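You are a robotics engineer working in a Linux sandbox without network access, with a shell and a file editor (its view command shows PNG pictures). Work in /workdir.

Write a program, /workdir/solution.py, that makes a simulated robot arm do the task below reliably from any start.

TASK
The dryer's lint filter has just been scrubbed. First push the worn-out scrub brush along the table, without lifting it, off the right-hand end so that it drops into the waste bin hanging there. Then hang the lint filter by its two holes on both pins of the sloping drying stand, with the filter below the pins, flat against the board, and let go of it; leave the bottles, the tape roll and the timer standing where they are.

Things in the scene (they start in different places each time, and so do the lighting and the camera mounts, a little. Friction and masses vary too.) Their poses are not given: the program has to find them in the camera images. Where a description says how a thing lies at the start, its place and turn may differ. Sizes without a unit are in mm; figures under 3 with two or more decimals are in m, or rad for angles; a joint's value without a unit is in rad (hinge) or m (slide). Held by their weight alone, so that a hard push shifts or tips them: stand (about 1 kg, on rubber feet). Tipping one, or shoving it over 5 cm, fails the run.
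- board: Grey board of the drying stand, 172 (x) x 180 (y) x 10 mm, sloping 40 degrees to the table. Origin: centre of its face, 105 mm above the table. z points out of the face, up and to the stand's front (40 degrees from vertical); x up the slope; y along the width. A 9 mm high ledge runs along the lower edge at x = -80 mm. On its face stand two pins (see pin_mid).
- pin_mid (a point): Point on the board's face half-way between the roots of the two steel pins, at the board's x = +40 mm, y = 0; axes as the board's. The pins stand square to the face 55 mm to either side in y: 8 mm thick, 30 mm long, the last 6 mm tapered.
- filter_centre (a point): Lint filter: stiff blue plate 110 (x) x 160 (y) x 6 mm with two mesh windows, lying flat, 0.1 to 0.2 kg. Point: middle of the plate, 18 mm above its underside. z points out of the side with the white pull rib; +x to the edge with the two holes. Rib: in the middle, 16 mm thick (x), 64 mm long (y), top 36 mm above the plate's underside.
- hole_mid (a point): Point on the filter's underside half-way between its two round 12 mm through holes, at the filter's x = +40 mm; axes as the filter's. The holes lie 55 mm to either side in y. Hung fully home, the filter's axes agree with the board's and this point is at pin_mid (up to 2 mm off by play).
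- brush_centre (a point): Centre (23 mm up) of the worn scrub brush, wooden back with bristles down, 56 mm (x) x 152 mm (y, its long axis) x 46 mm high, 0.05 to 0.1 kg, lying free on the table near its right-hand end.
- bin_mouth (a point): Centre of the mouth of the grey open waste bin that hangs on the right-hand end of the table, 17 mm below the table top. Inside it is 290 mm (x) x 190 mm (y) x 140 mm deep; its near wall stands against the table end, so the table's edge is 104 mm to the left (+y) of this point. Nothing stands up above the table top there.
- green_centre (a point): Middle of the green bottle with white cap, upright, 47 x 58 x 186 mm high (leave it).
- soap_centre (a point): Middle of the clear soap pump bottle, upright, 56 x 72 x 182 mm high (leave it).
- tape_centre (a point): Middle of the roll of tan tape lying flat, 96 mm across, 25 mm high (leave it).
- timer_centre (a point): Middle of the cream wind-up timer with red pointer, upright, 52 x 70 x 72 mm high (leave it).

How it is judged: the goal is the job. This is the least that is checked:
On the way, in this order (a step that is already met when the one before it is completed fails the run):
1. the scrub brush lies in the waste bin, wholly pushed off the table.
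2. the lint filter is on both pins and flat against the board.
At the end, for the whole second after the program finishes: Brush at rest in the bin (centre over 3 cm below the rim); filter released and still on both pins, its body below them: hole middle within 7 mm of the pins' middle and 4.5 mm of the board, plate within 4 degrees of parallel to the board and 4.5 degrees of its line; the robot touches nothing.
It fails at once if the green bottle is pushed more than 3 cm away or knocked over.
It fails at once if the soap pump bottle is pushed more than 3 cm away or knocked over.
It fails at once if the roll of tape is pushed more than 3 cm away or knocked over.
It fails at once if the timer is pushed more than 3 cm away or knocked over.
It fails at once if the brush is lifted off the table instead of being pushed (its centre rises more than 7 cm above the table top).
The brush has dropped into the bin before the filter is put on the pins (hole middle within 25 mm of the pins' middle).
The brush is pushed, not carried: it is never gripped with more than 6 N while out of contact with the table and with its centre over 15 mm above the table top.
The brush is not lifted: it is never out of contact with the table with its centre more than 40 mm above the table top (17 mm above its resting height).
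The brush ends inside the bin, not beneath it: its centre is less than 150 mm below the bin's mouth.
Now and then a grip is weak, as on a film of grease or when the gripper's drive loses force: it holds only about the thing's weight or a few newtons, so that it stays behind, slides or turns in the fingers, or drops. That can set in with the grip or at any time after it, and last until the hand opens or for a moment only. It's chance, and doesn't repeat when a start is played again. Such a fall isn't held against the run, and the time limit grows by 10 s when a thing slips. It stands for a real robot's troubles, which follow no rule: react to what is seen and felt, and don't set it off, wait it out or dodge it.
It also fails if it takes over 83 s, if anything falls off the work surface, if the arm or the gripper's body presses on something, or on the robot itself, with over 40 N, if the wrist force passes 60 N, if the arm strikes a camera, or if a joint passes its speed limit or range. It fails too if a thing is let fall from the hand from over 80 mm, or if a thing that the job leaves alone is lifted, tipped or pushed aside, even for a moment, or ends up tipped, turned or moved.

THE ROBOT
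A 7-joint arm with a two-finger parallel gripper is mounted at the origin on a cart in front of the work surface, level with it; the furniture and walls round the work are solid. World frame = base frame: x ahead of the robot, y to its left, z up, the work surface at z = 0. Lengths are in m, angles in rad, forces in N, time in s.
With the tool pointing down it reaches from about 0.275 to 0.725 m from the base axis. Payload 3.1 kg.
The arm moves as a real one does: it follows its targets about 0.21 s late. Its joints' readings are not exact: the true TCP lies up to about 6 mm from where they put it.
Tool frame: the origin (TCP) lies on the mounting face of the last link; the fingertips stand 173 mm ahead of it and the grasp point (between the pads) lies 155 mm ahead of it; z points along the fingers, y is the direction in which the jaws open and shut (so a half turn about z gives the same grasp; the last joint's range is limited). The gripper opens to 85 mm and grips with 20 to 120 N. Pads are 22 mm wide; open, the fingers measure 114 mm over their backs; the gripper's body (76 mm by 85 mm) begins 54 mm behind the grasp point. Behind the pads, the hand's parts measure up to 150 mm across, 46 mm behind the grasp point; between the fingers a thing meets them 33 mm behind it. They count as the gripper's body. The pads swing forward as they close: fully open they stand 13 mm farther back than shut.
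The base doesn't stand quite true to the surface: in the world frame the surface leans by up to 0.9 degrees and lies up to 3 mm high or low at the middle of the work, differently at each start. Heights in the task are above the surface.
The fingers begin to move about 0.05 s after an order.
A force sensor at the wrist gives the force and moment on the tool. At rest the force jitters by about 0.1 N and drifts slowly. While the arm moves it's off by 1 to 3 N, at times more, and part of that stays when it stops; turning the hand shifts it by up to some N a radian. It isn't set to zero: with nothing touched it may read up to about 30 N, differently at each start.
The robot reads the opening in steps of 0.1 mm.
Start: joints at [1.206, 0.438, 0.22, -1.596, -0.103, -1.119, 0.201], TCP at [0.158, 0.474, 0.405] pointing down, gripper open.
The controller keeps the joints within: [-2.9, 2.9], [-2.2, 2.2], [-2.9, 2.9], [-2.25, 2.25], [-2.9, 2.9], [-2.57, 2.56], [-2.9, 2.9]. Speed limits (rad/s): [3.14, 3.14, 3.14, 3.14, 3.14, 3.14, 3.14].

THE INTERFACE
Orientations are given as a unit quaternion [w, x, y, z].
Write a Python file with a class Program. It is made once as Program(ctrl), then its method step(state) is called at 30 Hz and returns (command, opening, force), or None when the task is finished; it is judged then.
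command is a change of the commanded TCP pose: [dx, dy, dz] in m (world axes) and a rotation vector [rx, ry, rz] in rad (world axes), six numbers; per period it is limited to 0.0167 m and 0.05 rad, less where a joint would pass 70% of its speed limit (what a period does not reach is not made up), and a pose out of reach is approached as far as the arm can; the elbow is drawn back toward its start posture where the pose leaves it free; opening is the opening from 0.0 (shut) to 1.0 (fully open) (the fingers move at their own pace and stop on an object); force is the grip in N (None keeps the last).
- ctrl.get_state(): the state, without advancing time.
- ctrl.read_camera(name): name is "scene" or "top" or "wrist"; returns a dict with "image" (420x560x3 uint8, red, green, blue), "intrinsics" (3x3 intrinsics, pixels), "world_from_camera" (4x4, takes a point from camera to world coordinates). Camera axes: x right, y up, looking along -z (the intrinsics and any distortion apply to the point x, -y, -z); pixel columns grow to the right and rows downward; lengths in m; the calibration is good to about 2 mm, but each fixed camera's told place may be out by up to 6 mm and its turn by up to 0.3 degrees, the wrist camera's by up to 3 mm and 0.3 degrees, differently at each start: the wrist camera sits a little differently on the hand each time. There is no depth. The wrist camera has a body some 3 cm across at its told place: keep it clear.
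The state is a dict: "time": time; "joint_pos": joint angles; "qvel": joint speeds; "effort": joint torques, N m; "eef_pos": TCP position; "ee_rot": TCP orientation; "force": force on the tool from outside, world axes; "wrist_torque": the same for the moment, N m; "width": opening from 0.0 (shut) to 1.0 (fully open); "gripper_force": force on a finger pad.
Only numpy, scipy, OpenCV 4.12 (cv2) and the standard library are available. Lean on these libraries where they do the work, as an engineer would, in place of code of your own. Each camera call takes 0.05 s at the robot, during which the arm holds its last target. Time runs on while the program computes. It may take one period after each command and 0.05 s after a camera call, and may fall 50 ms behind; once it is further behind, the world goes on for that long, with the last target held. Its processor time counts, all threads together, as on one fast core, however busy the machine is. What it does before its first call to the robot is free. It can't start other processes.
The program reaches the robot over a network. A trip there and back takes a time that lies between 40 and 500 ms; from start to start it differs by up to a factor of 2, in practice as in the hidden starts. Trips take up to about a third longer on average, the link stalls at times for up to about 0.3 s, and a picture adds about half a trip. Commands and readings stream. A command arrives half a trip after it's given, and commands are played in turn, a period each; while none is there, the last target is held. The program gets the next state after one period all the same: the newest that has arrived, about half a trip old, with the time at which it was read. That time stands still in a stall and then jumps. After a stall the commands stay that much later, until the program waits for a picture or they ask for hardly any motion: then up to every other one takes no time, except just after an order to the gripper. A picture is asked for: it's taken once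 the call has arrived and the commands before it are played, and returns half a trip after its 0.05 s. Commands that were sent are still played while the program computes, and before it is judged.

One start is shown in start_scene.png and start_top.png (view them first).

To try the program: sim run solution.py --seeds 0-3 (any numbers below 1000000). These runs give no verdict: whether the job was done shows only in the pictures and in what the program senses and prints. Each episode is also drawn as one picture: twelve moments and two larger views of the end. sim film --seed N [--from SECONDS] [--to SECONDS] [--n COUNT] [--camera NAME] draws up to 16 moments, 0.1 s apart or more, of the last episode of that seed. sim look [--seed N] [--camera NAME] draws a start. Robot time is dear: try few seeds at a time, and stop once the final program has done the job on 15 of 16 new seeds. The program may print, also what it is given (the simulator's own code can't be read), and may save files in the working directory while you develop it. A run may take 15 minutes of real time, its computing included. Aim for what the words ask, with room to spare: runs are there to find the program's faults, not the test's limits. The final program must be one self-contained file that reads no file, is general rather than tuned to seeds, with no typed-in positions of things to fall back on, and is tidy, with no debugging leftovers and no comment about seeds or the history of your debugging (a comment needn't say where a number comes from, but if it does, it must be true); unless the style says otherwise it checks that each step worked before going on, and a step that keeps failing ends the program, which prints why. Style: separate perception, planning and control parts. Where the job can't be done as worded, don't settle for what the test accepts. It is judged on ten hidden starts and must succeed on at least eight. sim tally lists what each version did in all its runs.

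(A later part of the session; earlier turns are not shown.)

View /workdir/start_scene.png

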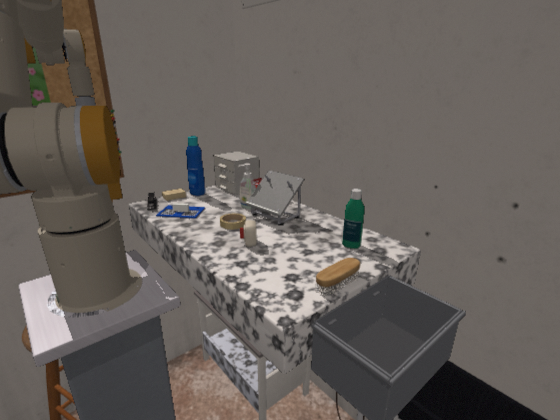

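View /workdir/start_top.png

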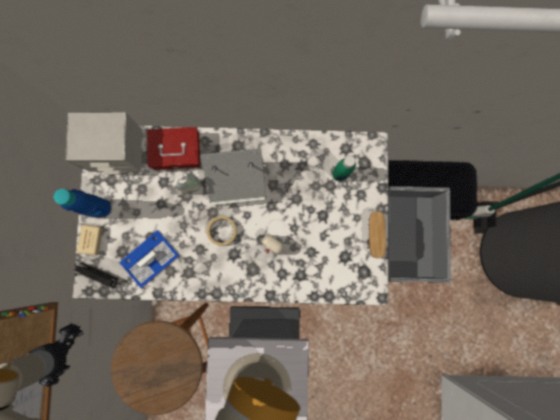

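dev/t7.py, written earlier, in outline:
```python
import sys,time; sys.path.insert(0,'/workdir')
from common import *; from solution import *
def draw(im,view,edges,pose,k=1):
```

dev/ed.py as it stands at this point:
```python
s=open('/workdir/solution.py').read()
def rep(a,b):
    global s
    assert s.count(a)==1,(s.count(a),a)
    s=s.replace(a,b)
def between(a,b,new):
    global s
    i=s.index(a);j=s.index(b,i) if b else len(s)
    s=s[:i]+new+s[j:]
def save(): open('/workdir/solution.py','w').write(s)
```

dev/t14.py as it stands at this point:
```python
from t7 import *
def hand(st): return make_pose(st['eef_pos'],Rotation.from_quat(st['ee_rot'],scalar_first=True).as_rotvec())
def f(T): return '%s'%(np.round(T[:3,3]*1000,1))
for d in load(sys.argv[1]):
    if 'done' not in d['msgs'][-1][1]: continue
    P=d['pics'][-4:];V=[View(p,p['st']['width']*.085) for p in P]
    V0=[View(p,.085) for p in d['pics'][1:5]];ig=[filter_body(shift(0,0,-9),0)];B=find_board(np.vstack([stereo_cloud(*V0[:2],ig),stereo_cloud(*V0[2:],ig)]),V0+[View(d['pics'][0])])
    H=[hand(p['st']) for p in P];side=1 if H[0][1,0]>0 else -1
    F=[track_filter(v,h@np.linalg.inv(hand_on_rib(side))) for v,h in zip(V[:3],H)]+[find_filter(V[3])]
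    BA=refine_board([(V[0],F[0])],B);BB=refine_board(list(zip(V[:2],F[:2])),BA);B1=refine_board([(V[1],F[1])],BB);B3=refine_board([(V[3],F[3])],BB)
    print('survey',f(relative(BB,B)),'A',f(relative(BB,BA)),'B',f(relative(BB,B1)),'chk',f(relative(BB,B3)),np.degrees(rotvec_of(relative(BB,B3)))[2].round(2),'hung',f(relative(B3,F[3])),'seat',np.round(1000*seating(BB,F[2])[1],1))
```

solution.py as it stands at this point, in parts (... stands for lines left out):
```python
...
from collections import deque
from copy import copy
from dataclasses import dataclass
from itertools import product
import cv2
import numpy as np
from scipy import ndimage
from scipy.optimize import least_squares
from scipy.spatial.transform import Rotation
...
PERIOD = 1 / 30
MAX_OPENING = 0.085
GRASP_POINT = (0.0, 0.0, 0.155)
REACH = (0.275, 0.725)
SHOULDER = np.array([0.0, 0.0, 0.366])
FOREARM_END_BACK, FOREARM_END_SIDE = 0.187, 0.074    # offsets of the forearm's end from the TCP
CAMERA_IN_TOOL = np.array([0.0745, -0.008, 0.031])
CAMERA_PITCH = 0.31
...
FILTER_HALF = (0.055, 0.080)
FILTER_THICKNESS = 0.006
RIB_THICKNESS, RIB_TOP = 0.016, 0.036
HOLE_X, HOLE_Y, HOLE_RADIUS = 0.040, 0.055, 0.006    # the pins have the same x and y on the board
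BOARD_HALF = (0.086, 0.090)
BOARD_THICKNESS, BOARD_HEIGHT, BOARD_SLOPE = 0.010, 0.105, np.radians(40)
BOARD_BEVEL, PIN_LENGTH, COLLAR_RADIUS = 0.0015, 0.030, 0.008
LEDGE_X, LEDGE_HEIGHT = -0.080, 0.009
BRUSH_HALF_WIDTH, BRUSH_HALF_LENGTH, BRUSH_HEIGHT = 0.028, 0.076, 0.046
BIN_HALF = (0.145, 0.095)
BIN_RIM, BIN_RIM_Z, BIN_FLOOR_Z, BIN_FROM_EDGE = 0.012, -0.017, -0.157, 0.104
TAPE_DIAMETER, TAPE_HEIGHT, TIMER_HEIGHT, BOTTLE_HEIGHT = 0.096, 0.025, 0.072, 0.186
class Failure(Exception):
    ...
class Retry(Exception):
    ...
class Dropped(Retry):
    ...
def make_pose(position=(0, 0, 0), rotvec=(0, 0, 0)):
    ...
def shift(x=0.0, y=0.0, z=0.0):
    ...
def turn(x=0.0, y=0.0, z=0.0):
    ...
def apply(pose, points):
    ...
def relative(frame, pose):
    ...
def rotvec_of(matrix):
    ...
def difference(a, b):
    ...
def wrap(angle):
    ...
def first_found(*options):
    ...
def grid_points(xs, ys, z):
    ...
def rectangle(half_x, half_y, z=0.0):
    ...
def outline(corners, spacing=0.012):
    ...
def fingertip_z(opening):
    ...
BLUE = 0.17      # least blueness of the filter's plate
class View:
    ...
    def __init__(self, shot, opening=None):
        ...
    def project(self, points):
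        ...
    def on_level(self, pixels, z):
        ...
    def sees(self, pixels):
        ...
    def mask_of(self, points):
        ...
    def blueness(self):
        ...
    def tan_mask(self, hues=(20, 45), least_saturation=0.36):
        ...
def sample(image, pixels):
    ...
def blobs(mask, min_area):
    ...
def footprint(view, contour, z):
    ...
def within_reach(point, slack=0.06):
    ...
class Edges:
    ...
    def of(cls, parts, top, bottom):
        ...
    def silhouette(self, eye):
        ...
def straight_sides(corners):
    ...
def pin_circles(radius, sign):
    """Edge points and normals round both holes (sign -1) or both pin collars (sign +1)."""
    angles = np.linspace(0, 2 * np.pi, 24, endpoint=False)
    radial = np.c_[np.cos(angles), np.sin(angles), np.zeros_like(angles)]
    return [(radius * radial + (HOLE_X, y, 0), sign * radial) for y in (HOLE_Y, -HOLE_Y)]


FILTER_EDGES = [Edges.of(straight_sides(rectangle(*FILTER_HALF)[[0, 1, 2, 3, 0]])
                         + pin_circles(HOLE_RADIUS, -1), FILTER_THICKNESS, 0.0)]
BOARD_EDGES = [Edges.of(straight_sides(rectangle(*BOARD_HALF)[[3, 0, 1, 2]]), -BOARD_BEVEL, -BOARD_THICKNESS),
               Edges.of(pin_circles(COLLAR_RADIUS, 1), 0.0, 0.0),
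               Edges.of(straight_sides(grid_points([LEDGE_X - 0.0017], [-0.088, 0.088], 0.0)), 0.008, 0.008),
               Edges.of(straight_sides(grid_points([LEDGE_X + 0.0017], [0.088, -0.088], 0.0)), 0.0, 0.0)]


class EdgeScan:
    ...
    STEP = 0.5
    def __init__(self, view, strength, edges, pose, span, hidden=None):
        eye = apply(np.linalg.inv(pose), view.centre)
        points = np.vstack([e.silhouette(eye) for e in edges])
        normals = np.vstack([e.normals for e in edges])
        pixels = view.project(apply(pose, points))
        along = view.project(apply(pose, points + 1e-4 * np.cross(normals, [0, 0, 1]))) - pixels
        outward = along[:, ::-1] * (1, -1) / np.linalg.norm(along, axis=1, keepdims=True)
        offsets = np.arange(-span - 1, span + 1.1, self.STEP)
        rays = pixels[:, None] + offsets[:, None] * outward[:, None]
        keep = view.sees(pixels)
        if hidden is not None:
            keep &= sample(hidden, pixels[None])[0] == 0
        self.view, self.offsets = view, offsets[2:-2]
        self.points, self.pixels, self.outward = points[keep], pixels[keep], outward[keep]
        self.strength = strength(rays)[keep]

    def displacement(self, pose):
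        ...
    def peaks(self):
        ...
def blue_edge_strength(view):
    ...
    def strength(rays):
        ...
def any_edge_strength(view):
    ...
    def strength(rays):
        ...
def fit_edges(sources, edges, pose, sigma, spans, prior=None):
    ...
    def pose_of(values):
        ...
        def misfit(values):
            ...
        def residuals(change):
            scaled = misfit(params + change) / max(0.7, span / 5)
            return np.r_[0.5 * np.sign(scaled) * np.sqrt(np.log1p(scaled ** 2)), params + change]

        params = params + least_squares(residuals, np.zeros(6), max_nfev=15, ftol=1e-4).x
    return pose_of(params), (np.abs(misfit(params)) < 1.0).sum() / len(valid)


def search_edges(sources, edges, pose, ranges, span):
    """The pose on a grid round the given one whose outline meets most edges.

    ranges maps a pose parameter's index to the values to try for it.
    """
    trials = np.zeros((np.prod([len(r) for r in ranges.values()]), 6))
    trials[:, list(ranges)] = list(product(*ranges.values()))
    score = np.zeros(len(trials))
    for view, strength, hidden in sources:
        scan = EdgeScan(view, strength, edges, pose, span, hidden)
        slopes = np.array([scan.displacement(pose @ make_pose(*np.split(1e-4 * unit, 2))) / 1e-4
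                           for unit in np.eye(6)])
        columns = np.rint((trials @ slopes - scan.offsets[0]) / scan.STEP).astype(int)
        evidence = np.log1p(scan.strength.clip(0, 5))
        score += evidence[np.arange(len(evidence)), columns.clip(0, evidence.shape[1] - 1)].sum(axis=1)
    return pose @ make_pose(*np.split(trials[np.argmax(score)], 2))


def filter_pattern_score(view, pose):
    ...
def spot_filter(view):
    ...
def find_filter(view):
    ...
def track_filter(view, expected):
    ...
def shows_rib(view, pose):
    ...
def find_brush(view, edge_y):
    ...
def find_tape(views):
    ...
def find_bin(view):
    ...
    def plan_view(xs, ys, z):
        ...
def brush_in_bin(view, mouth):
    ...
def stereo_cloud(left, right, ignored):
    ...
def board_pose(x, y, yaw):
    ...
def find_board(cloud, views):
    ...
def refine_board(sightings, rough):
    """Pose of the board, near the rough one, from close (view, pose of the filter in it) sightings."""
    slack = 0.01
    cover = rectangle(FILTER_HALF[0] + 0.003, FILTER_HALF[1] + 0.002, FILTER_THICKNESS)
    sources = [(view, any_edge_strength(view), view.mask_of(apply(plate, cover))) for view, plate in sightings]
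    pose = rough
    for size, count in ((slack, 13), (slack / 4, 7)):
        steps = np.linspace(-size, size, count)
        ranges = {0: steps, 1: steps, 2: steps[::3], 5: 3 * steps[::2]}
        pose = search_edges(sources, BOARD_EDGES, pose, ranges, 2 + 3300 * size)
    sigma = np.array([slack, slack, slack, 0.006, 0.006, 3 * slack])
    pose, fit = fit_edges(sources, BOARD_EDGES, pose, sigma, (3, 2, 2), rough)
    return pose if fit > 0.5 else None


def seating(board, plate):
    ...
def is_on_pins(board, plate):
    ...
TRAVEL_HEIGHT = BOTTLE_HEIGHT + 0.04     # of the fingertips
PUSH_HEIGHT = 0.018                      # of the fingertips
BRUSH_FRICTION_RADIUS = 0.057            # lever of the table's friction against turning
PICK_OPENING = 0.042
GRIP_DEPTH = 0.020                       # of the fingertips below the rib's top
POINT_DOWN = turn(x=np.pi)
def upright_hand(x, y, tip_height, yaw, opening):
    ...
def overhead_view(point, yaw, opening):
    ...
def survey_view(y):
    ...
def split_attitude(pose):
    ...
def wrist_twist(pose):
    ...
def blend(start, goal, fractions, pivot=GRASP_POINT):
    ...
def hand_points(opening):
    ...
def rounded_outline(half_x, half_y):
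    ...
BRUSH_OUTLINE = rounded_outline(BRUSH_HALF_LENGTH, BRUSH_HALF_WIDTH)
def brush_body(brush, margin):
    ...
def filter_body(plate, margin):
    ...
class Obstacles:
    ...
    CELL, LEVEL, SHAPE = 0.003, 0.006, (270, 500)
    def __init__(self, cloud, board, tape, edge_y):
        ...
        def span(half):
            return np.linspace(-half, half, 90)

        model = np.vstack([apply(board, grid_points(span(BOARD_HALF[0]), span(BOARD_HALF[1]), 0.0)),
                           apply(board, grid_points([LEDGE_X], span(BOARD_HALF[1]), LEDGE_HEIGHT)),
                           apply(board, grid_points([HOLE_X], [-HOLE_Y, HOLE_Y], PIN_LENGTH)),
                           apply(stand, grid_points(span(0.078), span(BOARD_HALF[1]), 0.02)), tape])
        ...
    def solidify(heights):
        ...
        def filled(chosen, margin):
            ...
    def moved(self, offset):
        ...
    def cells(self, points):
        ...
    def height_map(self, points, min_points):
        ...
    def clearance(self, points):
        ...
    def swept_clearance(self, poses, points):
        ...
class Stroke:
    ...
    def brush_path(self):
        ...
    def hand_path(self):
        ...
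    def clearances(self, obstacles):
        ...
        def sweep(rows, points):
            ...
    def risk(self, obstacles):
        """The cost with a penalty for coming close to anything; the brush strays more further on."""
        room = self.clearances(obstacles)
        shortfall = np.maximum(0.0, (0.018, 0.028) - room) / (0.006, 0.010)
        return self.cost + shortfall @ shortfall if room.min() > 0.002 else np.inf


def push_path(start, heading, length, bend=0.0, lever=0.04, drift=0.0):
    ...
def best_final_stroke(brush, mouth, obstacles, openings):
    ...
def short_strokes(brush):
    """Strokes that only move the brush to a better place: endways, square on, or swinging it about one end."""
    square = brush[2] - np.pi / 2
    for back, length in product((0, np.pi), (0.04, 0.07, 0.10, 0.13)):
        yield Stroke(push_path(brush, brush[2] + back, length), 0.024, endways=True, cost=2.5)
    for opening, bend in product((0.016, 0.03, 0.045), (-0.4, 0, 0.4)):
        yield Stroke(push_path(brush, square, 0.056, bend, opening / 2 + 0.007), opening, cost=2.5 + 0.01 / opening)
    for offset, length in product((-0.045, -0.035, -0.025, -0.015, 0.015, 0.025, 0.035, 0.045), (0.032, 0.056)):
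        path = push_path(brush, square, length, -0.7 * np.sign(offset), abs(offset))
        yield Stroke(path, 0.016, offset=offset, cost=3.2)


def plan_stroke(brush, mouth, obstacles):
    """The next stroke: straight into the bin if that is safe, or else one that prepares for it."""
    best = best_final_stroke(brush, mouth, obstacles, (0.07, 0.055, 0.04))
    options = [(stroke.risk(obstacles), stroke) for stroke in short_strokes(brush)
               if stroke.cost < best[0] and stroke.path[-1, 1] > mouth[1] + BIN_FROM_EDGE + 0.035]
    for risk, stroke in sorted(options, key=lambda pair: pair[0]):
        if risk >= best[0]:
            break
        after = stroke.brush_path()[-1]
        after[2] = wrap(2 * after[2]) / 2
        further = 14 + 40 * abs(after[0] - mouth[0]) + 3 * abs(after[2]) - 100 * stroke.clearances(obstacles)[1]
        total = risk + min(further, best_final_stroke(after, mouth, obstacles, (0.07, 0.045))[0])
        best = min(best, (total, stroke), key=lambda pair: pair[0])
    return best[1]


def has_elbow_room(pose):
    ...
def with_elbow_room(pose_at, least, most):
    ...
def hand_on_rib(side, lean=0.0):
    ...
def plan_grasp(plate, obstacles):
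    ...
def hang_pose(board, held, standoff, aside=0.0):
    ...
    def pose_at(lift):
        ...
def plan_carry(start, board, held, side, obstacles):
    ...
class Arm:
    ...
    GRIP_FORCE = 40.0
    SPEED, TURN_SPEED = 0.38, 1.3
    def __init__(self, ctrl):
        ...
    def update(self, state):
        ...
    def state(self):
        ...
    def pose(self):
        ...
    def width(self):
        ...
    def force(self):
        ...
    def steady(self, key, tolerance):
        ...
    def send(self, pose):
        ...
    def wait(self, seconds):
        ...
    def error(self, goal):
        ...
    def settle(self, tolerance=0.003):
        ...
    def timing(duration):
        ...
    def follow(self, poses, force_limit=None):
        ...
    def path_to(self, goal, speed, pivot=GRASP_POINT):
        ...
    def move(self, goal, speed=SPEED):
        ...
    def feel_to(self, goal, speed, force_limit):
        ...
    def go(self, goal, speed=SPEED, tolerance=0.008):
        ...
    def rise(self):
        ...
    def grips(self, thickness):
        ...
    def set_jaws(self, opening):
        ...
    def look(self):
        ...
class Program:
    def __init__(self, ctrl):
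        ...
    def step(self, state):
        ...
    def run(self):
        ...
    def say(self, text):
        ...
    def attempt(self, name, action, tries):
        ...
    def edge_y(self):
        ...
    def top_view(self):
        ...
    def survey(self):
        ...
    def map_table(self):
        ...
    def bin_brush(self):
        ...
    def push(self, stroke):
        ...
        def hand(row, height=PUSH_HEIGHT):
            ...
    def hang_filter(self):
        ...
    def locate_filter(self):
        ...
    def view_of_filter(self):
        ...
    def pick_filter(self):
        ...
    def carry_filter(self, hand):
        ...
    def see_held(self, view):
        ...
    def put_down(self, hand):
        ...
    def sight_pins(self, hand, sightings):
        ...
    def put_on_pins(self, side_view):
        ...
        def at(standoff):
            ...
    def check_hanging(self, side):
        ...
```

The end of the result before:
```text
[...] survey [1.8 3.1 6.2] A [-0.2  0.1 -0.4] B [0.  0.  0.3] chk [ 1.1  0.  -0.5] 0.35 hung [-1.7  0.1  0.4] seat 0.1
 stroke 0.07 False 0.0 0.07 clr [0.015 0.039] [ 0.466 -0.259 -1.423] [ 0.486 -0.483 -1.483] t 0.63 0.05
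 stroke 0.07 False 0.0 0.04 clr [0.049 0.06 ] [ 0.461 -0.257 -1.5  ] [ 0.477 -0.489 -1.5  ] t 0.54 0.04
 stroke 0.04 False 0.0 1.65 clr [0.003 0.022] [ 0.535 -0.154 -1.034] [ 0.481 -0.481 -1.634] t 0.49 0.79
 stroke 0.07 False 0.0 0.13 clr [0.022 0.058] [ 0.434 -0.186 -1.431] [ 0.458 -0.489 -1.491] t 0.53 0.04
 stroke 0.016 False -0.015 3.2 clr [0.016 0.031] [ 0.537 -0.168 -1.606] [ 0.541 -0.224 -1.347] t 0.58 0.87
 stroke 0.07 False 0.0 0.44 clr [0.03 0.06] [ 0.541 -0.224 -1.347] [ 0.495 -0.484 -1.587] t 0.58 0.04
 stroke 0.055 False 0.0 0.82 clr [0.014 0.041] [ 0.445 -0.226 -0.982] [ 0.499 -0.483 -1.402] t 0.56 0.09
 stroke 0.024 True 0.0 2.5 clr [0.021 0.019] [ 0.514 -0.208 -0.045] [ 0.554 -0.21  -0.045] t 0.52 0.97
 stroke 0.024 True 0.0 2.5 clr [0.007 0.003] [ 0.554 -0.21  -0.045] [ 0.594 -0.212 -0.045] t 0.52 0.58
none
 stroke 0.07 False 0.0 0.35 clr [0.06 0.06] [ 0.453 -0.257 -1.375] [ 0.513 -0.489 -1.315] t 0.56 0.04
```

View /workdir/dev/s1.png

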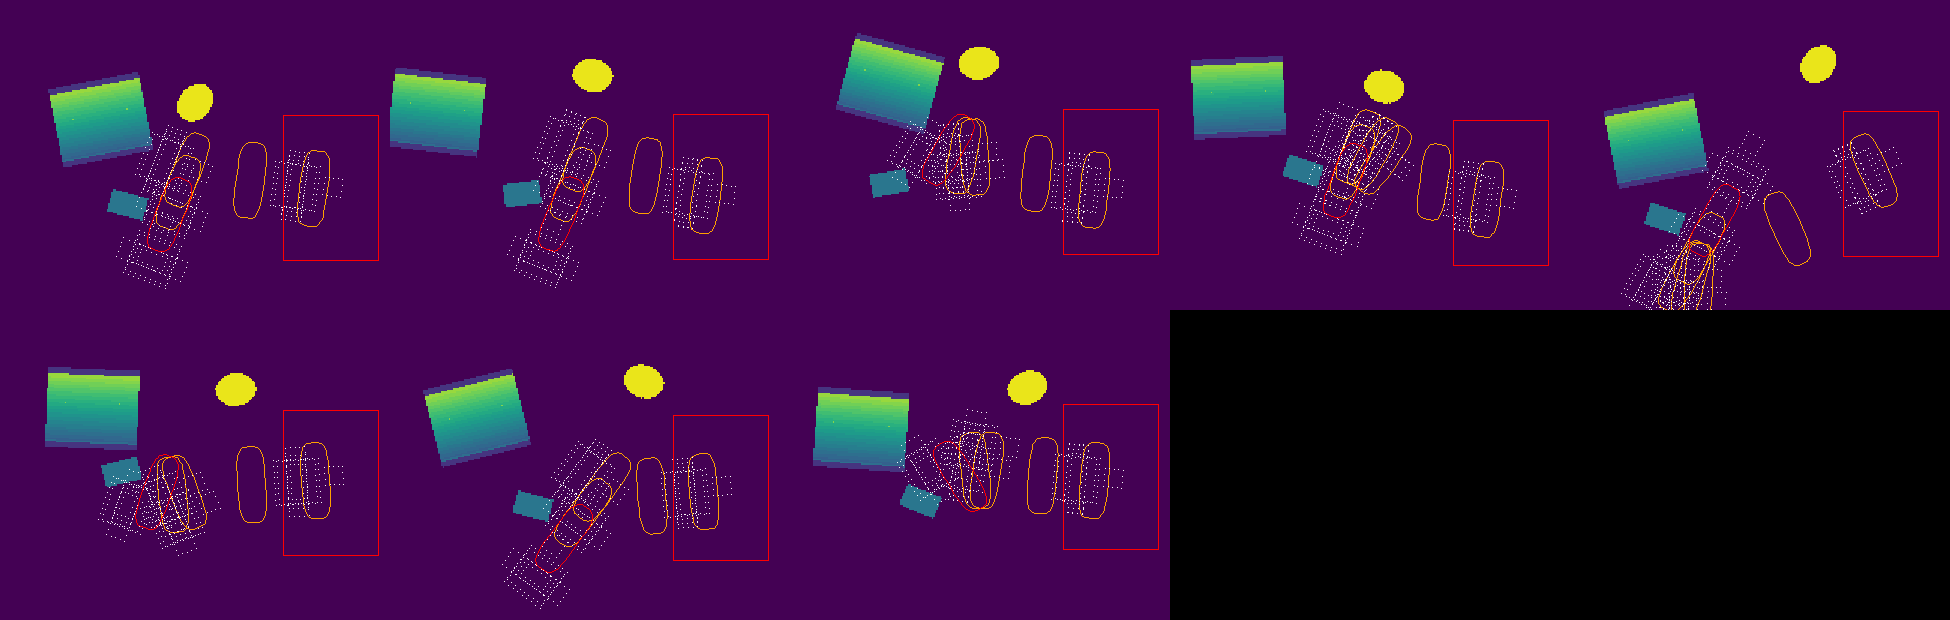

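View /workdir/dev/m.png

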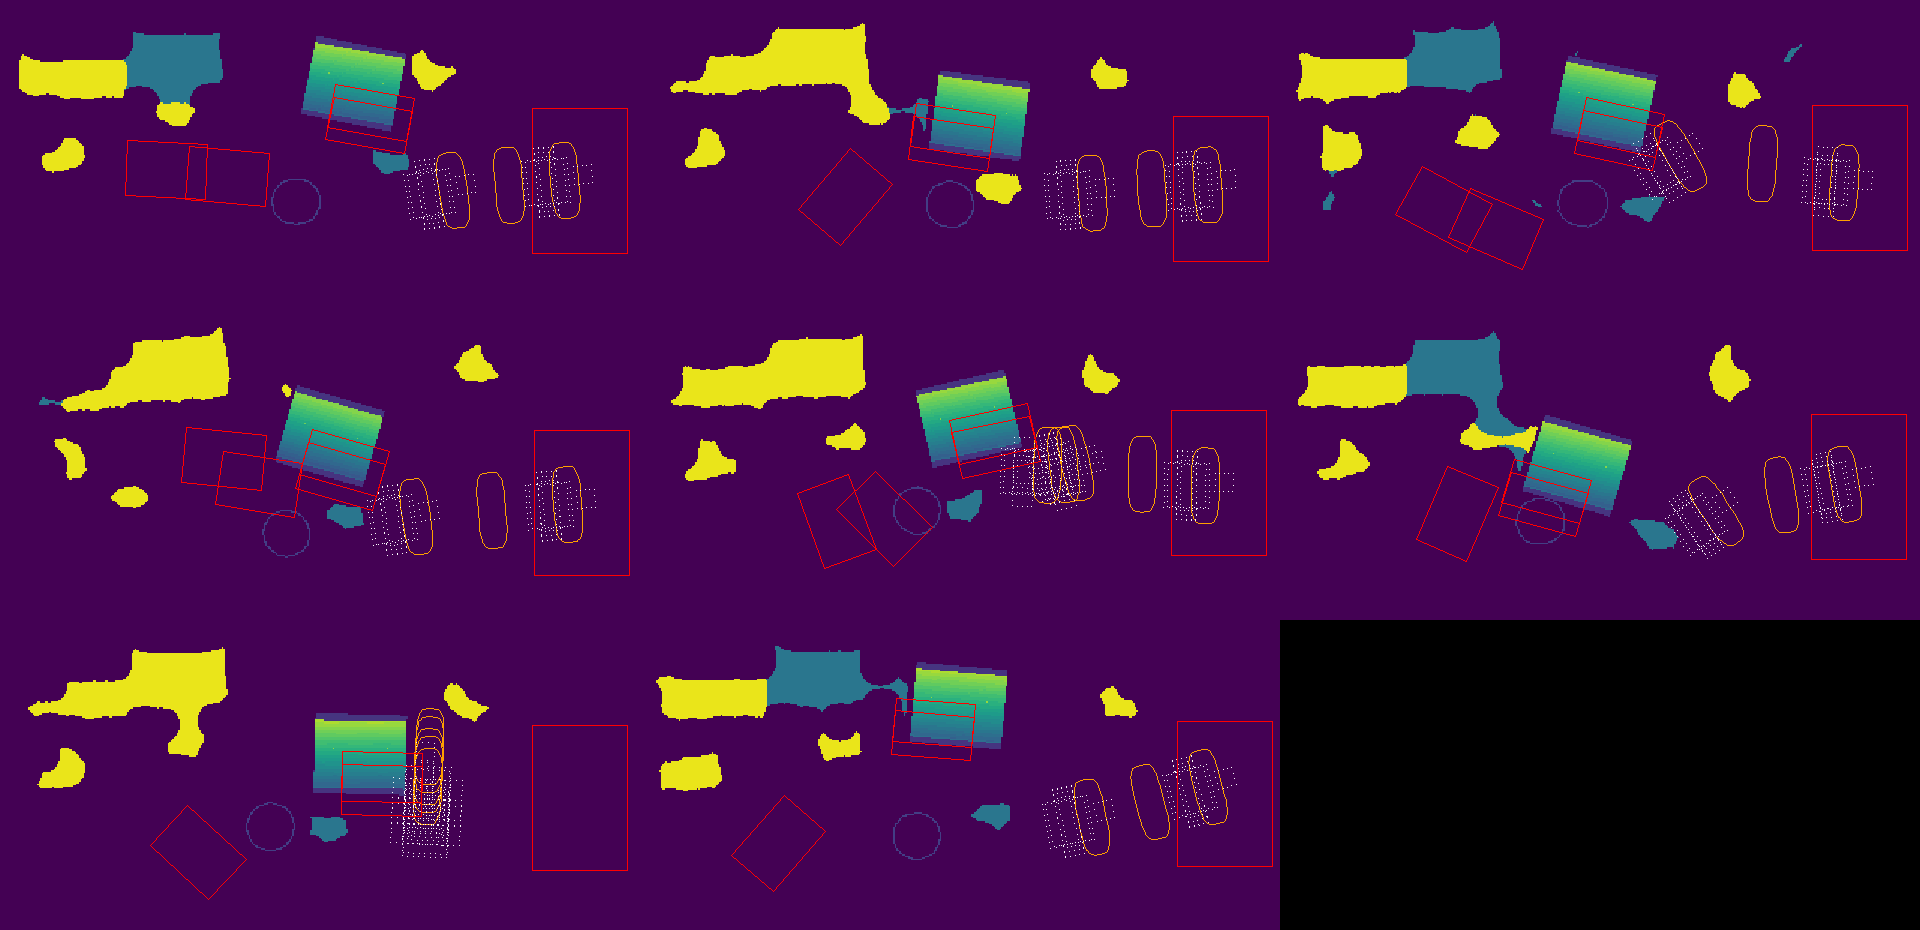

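```bash
cd /workdir/dev; export OMP_NUM_THREADS=1 OPENBLAS_NUM_THREADS=1; cat > t16.py <<'E'
from t7 import *
def hand(st): return make_pose(st['eef_pos'],Rotation.from_quat(st['ee_rot'],scalar_first=True).as_rotvec())
D=[d for d in load(sys.argv[1]) if 'done' in d['msgs'][-1][1]];ims=[]
for k in eval(sys.argv[2]):
    d=D[k];P=d['pics'][-4:];V=[View(p,p['st']['width']*.085) for p in P]
    V0=[View(p,.085) for p in d['pics'][1:5]];ig=[filter_body(shift(0,0,-9),0)];B=find_board(np.vstack([stereo_cloud(*V0[:2],ig),stereo_cloud(*V0[2:],ig)]),V0+[View(d['pics'][0])])
    H=[hand(p['st']) for p in P];side=1 if H[0][1,0]>0 else -1
    F=[track_filter(v,h@np.linalg.inv(hand_on_rib(side))) for v,h in zip(V[:3],H)]+[find_filter(V[3])]
    BA=refine_board([(V[0],F[0])],B);BB=refine_board(list(zip(V[:2],F[:2])),BA)
    for v in V[:2]:
        im=cv2.resize(v.image.astype(np.uint8),None,fx=2.5,fy=2.5,interpolation=cv2.INTER_CUBIC);draw(im,v,BOARD_EDGES,BB,2.5);ims.append(im[:680,200:1200])
grid(ims,2)
d=load('r2_218636932*')[0];V=[View(p,.085) for p in d['pics'][1:6]];B=find_board(np.vstack([stereo_cloud(*V[:2],ig),stereo_cloud(*V[2:4],ig)]),V[:4]+[View(d['pics'][0])])
st=shift(*B[:2,3])@turn(z=np.arctan2(B[1,0],B[0,0]))@shift()
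print(apply(np.linalg.inv(st),V[4].on_level(np.array([[152.5,209],[232,226],[152.5,204],[232,221]]),.005)-(.007,-.003,0)))
E
python3 t16.py 'r[1234]_*' '(6,9,4)'
```

View /workdir/dev/m.png

```text
[[ 0.051 -0.074  0.005]
 [-0.036 -0.073  0.005]
 [ 0.052 -0.08   0.005]
 [-0.035 -0.079  0.005]]
```

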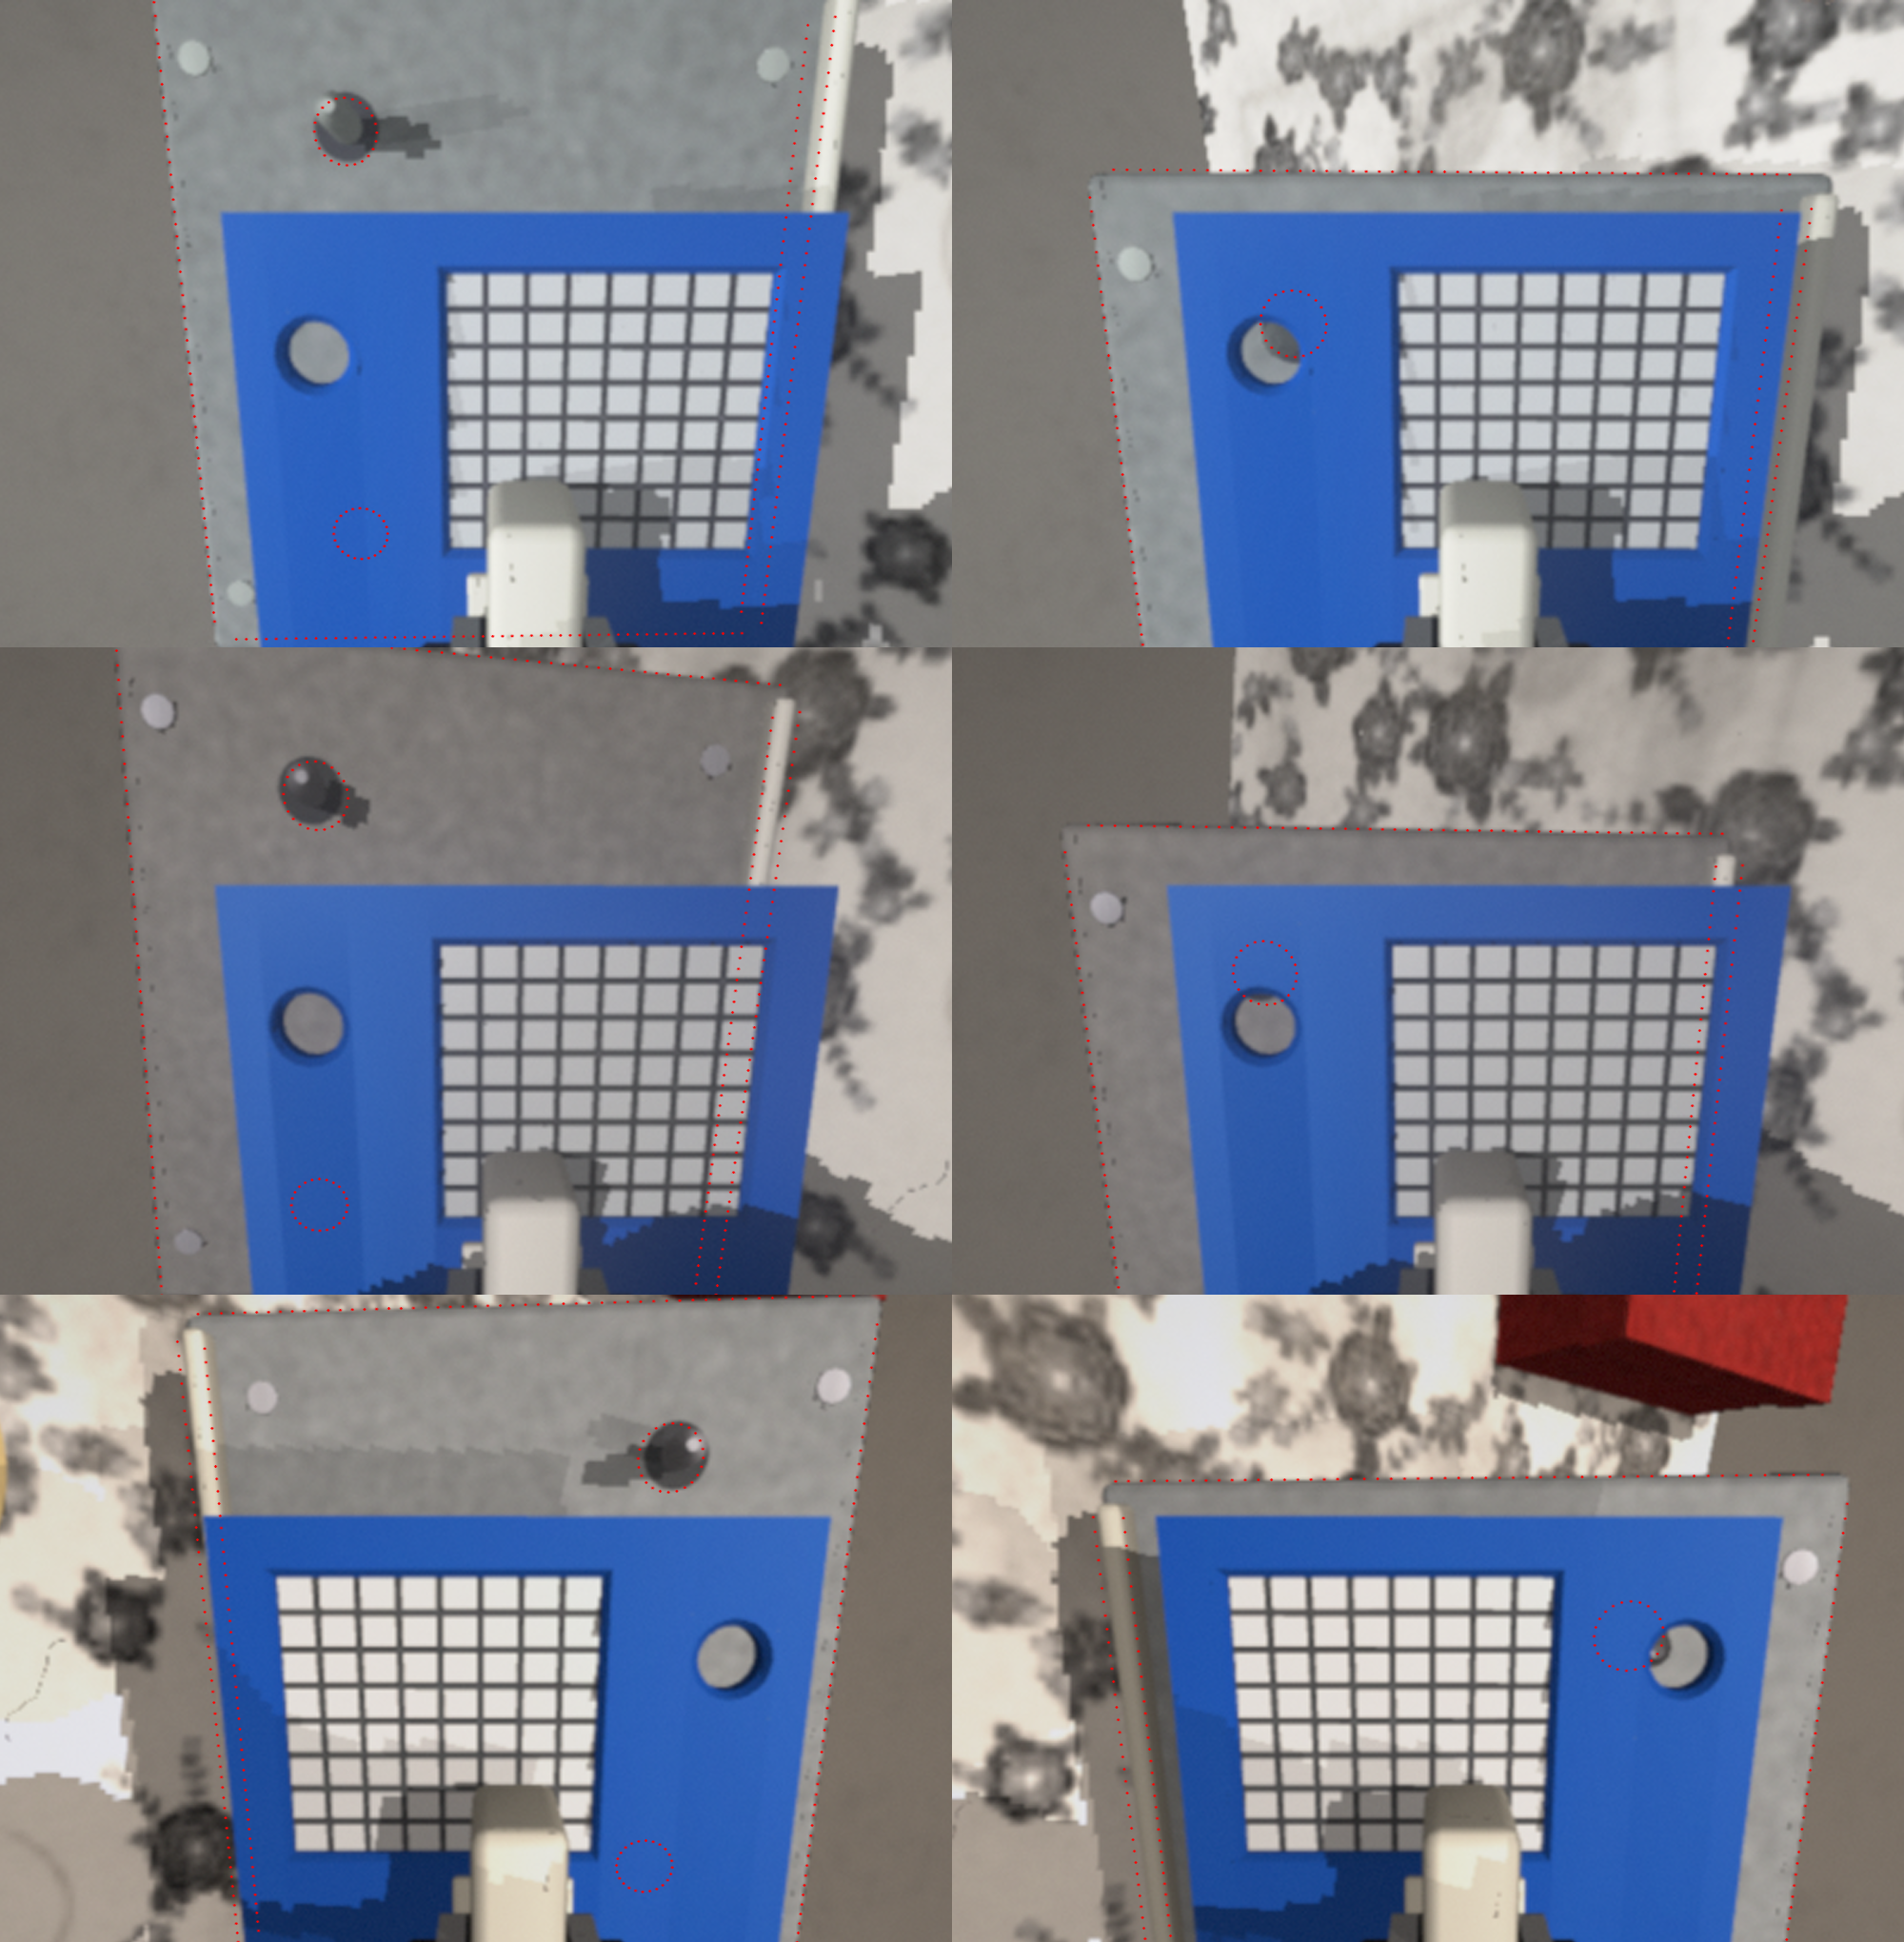

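```bash
cd /workdir/dev; python3 - <<'E'
from ed import *
rep('''        keep = view.sees(pixels)
        if hidden is not None:
            keep &= sample(hidden, pixels[None])[0] == 0
        self.view, self.offsets = view, offsets[2:-2]
        self.points, self.pixels, self.outward = points[keep], pixels[keep], outward[keep]
        self.strength = strength(rays)[keep]
''','''        visible = view.sees(rays)
        if hidden is not None:
            visible &= sample(hidden, rays) == 0
        keep = visible.any(axis=1)
        self.view, self.offsets = view, offsets[2:-2]
        self.points, self.pixels, self.outward = points[keep], pixels[keep], outward[keep]
        self.strength = (strength(rays) * visible[:, 2:-2])[keep]
''')
rep('''def search_edges(sources, edges, pose, ranges, span):''','''def search_edges(sources, edges, pose, ranges, span, blur=1):''')
rep('''to the values to try for it.
''','''to the values to try for it; span is the furthest, in
    pixels, that they move the outline, and an edge counts for blur scan steps round it.
''')
rep('evidence = np.log1p(scan.strength.clip(0, 5))','evidence = ndimage.maximum_filter1d(np.log1p(scan.strength.clip(0, 5)), blur, axis=1)')
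between('    slack = 0.01\n','    return pose if fit > 0.5','''    cover = rectangle(FILTER_HALF[0] + 0.0015, FILTER_HALF[1] + 0.0015, FILTER_THICKNESS)
    sources = [(view, any_edge_strength(view), view.mask_of(apply(plate, cover))) for view, plate in sightings]
    pose = rough
    for slack, count, span, blur in ((0.012, 17, 42, 3), (0.003, 9, 12, 1)):
        steps = np.linspace(-slack, slack, count)
        ranges = {0: steps, 1: steps, 2: steps, 5: 2 * slack * np.linspace(-1, 1, 5)}
        pose = search_edges(sources, BOARD_EDGES, pose, ranges, span, blur)
    sigma = np.array([0.01, 0.01, 0.01, 0.006, 0.006, 0.03])
    pose, fit = fit_edges(sources, BOARD_EDGES, pose, sigma, (3, 2, 2), rough)
''')
rep('''        columns = np.rint((trials @ slopes - scan.offsets[0]) / scan.STEP).astype(int)
''','''        columns = (np.float32(trials) @ np.float32(slopes / scan.STEP) + (len(scan.offsets) / 2)).astype(np.int16)
''')
rep('np.linspace(0, 2 * np.pi, 24, endpoint=False)','np.linspace(0, 2 * np.pi, 40, endpoint=False)')
rep('straight_sides(rectangle(*BOARD_HALF)[[3, 0, 1, 2]]), -BOARD_BEVEL, -BOARD_THICKNESS)','straight_sides(rectangle(*np.subtract(BOARD_HALF, BOARD_RIM_SHADE))[[3, 0, 1, 2]]),\n                        -BOARD_BEVEL, -BOARD_THICKNESS)')
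rep('FILTER_EDGES = [','BOARD_RIM_SHADE = 0.0004     # the outermost strip of the bevel is too dark to tell from the background\nFILTER_EDGES = [')
rep('LEDGE_X - 0.0017','LEDGE_X - 0.002');rep('LEDGE_X + 0.0017','LEDGE_X + 0.002')
rep('''PIN_LENGTH)),
                           apply(stand, grid_points(span(0.078), span(BOARD_HALF[1]), 0.02)), tape])''','''PIN_LENGTH)), tape])''')
rep('''        shortfall = np.maximum(0.0, (0.018, 0.028) - room) / (0.006, 0.010)
        return self.cost + shortfall @ shortfall if room.min() > 0.002 else np.inf''','''        return self.cost + np.sum(np.divide((0.017, 0.024), room) ** 2) if room.min() > 0.002 else np.inf''')
rep('(-0.045, -0.035, -0.025, -0.015, 0.015, 0.025, 0.035, 0.045), (0.032, 0.056))','np.r_[-0.055:-0.01:0.01, 0.015:0.06:0.01], (0.032, 0.056))')
rep('yield Stroke(path, 0.016, offset=offset, cost=3.2)','yield Stroke(path, 0.008, offset=offset, cost=3 + 20 * abs(offset))')
rep('''        further = 14 + 40 * abs(after[0] - mouth[0]) + 3 * abs(after[2]) - 100 * stroke.clearances(obstacles)[1]
''','''        gain = distance_to_go(brush) - distance_to_go(after)
        further = 25 - 100 * gain if gain > 0.01 else np.inf
''')
rep('''    best = best_final_stroke(brush, mouth, obstacles, (0.07, 0.055, 0.04))
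''','''    def distance_to_go(place):
        return np.abs(place[:2] - mouth[:2]).sum()

    best = best_final_stroke(brush, mouth, obstacles, (0.07, 0.055, 0.04))
''')
save()
E
export OMP_NUM_THREADS=1 OPENBLAS_NUM_THREADS=1; python3 t14.py 'r[1234]_*' > o1 & python3 t9.py 'r[34]_*' >o2 & python3 t15.py 1 120 >o3 & python3 t15.py 2 120; wait; cat o3 o1; grep -v board o2
```

View /workdir/dev/m.png

```text
(np.True_, 3, np.float32(0.0065907), np.float64(0.022882802048752315), 2.8229631100000034)
(np.True_, 2, np.float32(0.003), np.float64(0.02136054817071572), 1.5306228399999924)
(np.False_, 0, 1, np.float64(0.021320419021809905), 1.024787932999999)
(np.False_, 0, 1, np.float64(0.031000676199800438), 0.6633230959999992)
(np.True_, 3, np.float32(0.009), np.float64(0.027470243703873888), 1.6683714780000116)
(np.False_, 0, 1, np.float64(0.02420564513123637), 0.3702073549999909)
0.975 [ 3 61 54  2] [0.007 0.013 0.018] 2.933653333999999
(np.True_, 3, np.float32(0.014990699), np.float64(0.0205413184689183), 3.6426380410000005)
(np.True_, 2, np.float32(0.0042), np.float64(0.023137462371717526), 2.015405715)
(np.True_, 2, np.float32(0.0042), np.float64(0.03183140988771321), 0.6736820809999955)
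(np.True_, 3, np.float32(0.0084), np.float64(0.025682434217136212), 1.4100219649999985)
(np.True_, 3, np.float32(0.012), np.float64(0.020789781113812883), 2.2709595890000003)
(np.True_, 2, np.float32(0.003), np.float64(0.030571472725287468), 1.017460576000019)
1.0 [ 0 65 52  3] [0.008 0.012 0.017] 3.700817876000002
survey [1.8 3.4 4.9] A [-0.1  0.   0.1] B [ 0.3 -0.1 -0.9] chk [-0.1 -0.1  0.1] 0.02 hung [-1.8 -0.2 -1.1] seat -0.8
survey [-2.7  3.2  5.3] A [-6.1 -4.1 15.3] B [-4.  -0.4  8.4] chk [ 2.8  0.4 -2.8] 0.04 hung [-1.8 -0.2 -0.5] seat -3.2
survey [1.  6.4 1.6] A [-0.  0. -0.] B [ 0.4 -0.4 -0.5] chk [ 2.3  0.3 -2.5] -0.19 hung [-2.  -0.5 -0. ] seat -2.3
survey [3.  0.8 3.7] A [-0.1  0.2  0.6] B [-0.1 -0.2 -0.1] chk [ 0.4  0.7 -0.7] 0.14 hung [-2.3 -0.2  0. ] seat 1.9
survey [3.8 3.9 1.5] A [-4.1 -3.3 13.2] B [-0.1  0.1 -0.3] chk [ 2.6  1.1 -4.5] -0.04 hung [-1.8 -0.  -0.6] seat -4.9
survey [1.3 4.5 0.6] A [-0.2 -0.1  0.9] B [ 0.1 -0.3 -0.3] chk [-0.6  0.4  0.6] 0.11 hung [-2.1  0.2  0. ] seat 1.7
survey [ 5.6 -0.3 -5.6] A [  3.8  -1.5 -11.3] B [-0.6 -0.1 -0.7] chk [  5.3  -1.6 -12.6] -0.23 hung [-1.7  0.1  0.8] seat -11.6
 stroke 0.07 False 0.0 0.07 clr [0.015 0.039] [ 0.466 -0.259 -1.423] [ 0.486 -0.483 -1.483] t 1.07 0.26
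 stroke 0.07 False 0.0 0.04 clr [0.049 0.06 ] [ 0.461 -0.257 -1.5  ] [ 0.477 -0.489 -1.5  ] t 0.96 0.1
 stroke 0.016 False 0.0 3.12 clr [0.012 0.017] [ 0.535 -0.154 -1.034] [ 0.558 -0.205 -1.292] t 1.06 1.18
 stroke 0.07 False 0.0 0.65 clr [0.021 0.009] [ 0.558 -0.205 -1.292] [ 0.478 -0.48  -1.712] t 1.06 1.25
 stroke 0.07 False 0.0 0.13 clr [0.022 0.058] [ 0.434 -0.186 -1.431] [ 0.476 -0.487 -1.431] t 1.08 0.13
 stroke 0.008 False -0.014999999999999993 3.3 clr [0.019 0.03 ] [ 0.537 -0.168 -1.606] [ 0.541 -0.224 -1.347] t 0.89 1.92
 stroke 0.07 False 0.0 0.44 clr [0.028 0.06 ] [ 0.541 -0.224 -1.347] [ 0.495 -0.484 -1.587] t 0.89 0.1
 stroke 0.055 False 0.0 0.82 clr [0.014 0.041] [ 0.445 -0.226 -0.982] [ 0.499 -0.483 -1.402] t 0.97 0.36
 stroke 0.008 False -0.055 4.1 clr [0.012 0.027] [ 0.514 -0.208 -1.616] [ 0.532 -0.259 -0.916] t 1.01 1.03
 stroke 0.055 False 0.0 2.07 clr [0.007 0.025] [ 0.532 -0.259 -0.916] [ 0.476 -0.483 -1.816] t 1.01 0.93
 stroke 0.07 False 0.0 0.35 clr [0.06 0.06] [ 0.453 -0.257 -1.375] [ 0.513 -0.489 -1.315] t 1.01 0.1
Traceback (most recent call last):
ValueError: not enough values to unpack (expected 2, got 0)

During handling of the above exception, another exception occurred:

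Traceback (most recent call last):
  File "/workdir/dev/t14.py", line 10, in <module>
    BA=refine_board([(V[0],F[0])],B);BB=refine_board(list(zip(V[:2],F[:2])),BA);B1=refine_board([(V[1],F[1])],BB);B3=refine_board([(V[3],F[3])],BB)
                                        ~~~~~~~~~~~~^^^^^^^^^^^^^^^^^^^^^^^^^^^
  File "/workdir/solution.py", line 526, in refine_board
    pose = search_edges(sources, BOARD_EDGES, pose, ranges, span, blur)
  File "/workdir/solution.py", line 336, in search_edges
    scan = EdgeScan(view, strength, edges, pose, span, hidden)
  File "/workdir/solution.py", line 246, in __init__
    eye = apply(np.linalg.inv(pose), view.centre)
                ~~~~~~~~~~~~~^^^^^^
numpy.linalg.LinAlgError: 0-dimensional array given. Array must be at least two-dimensional
```

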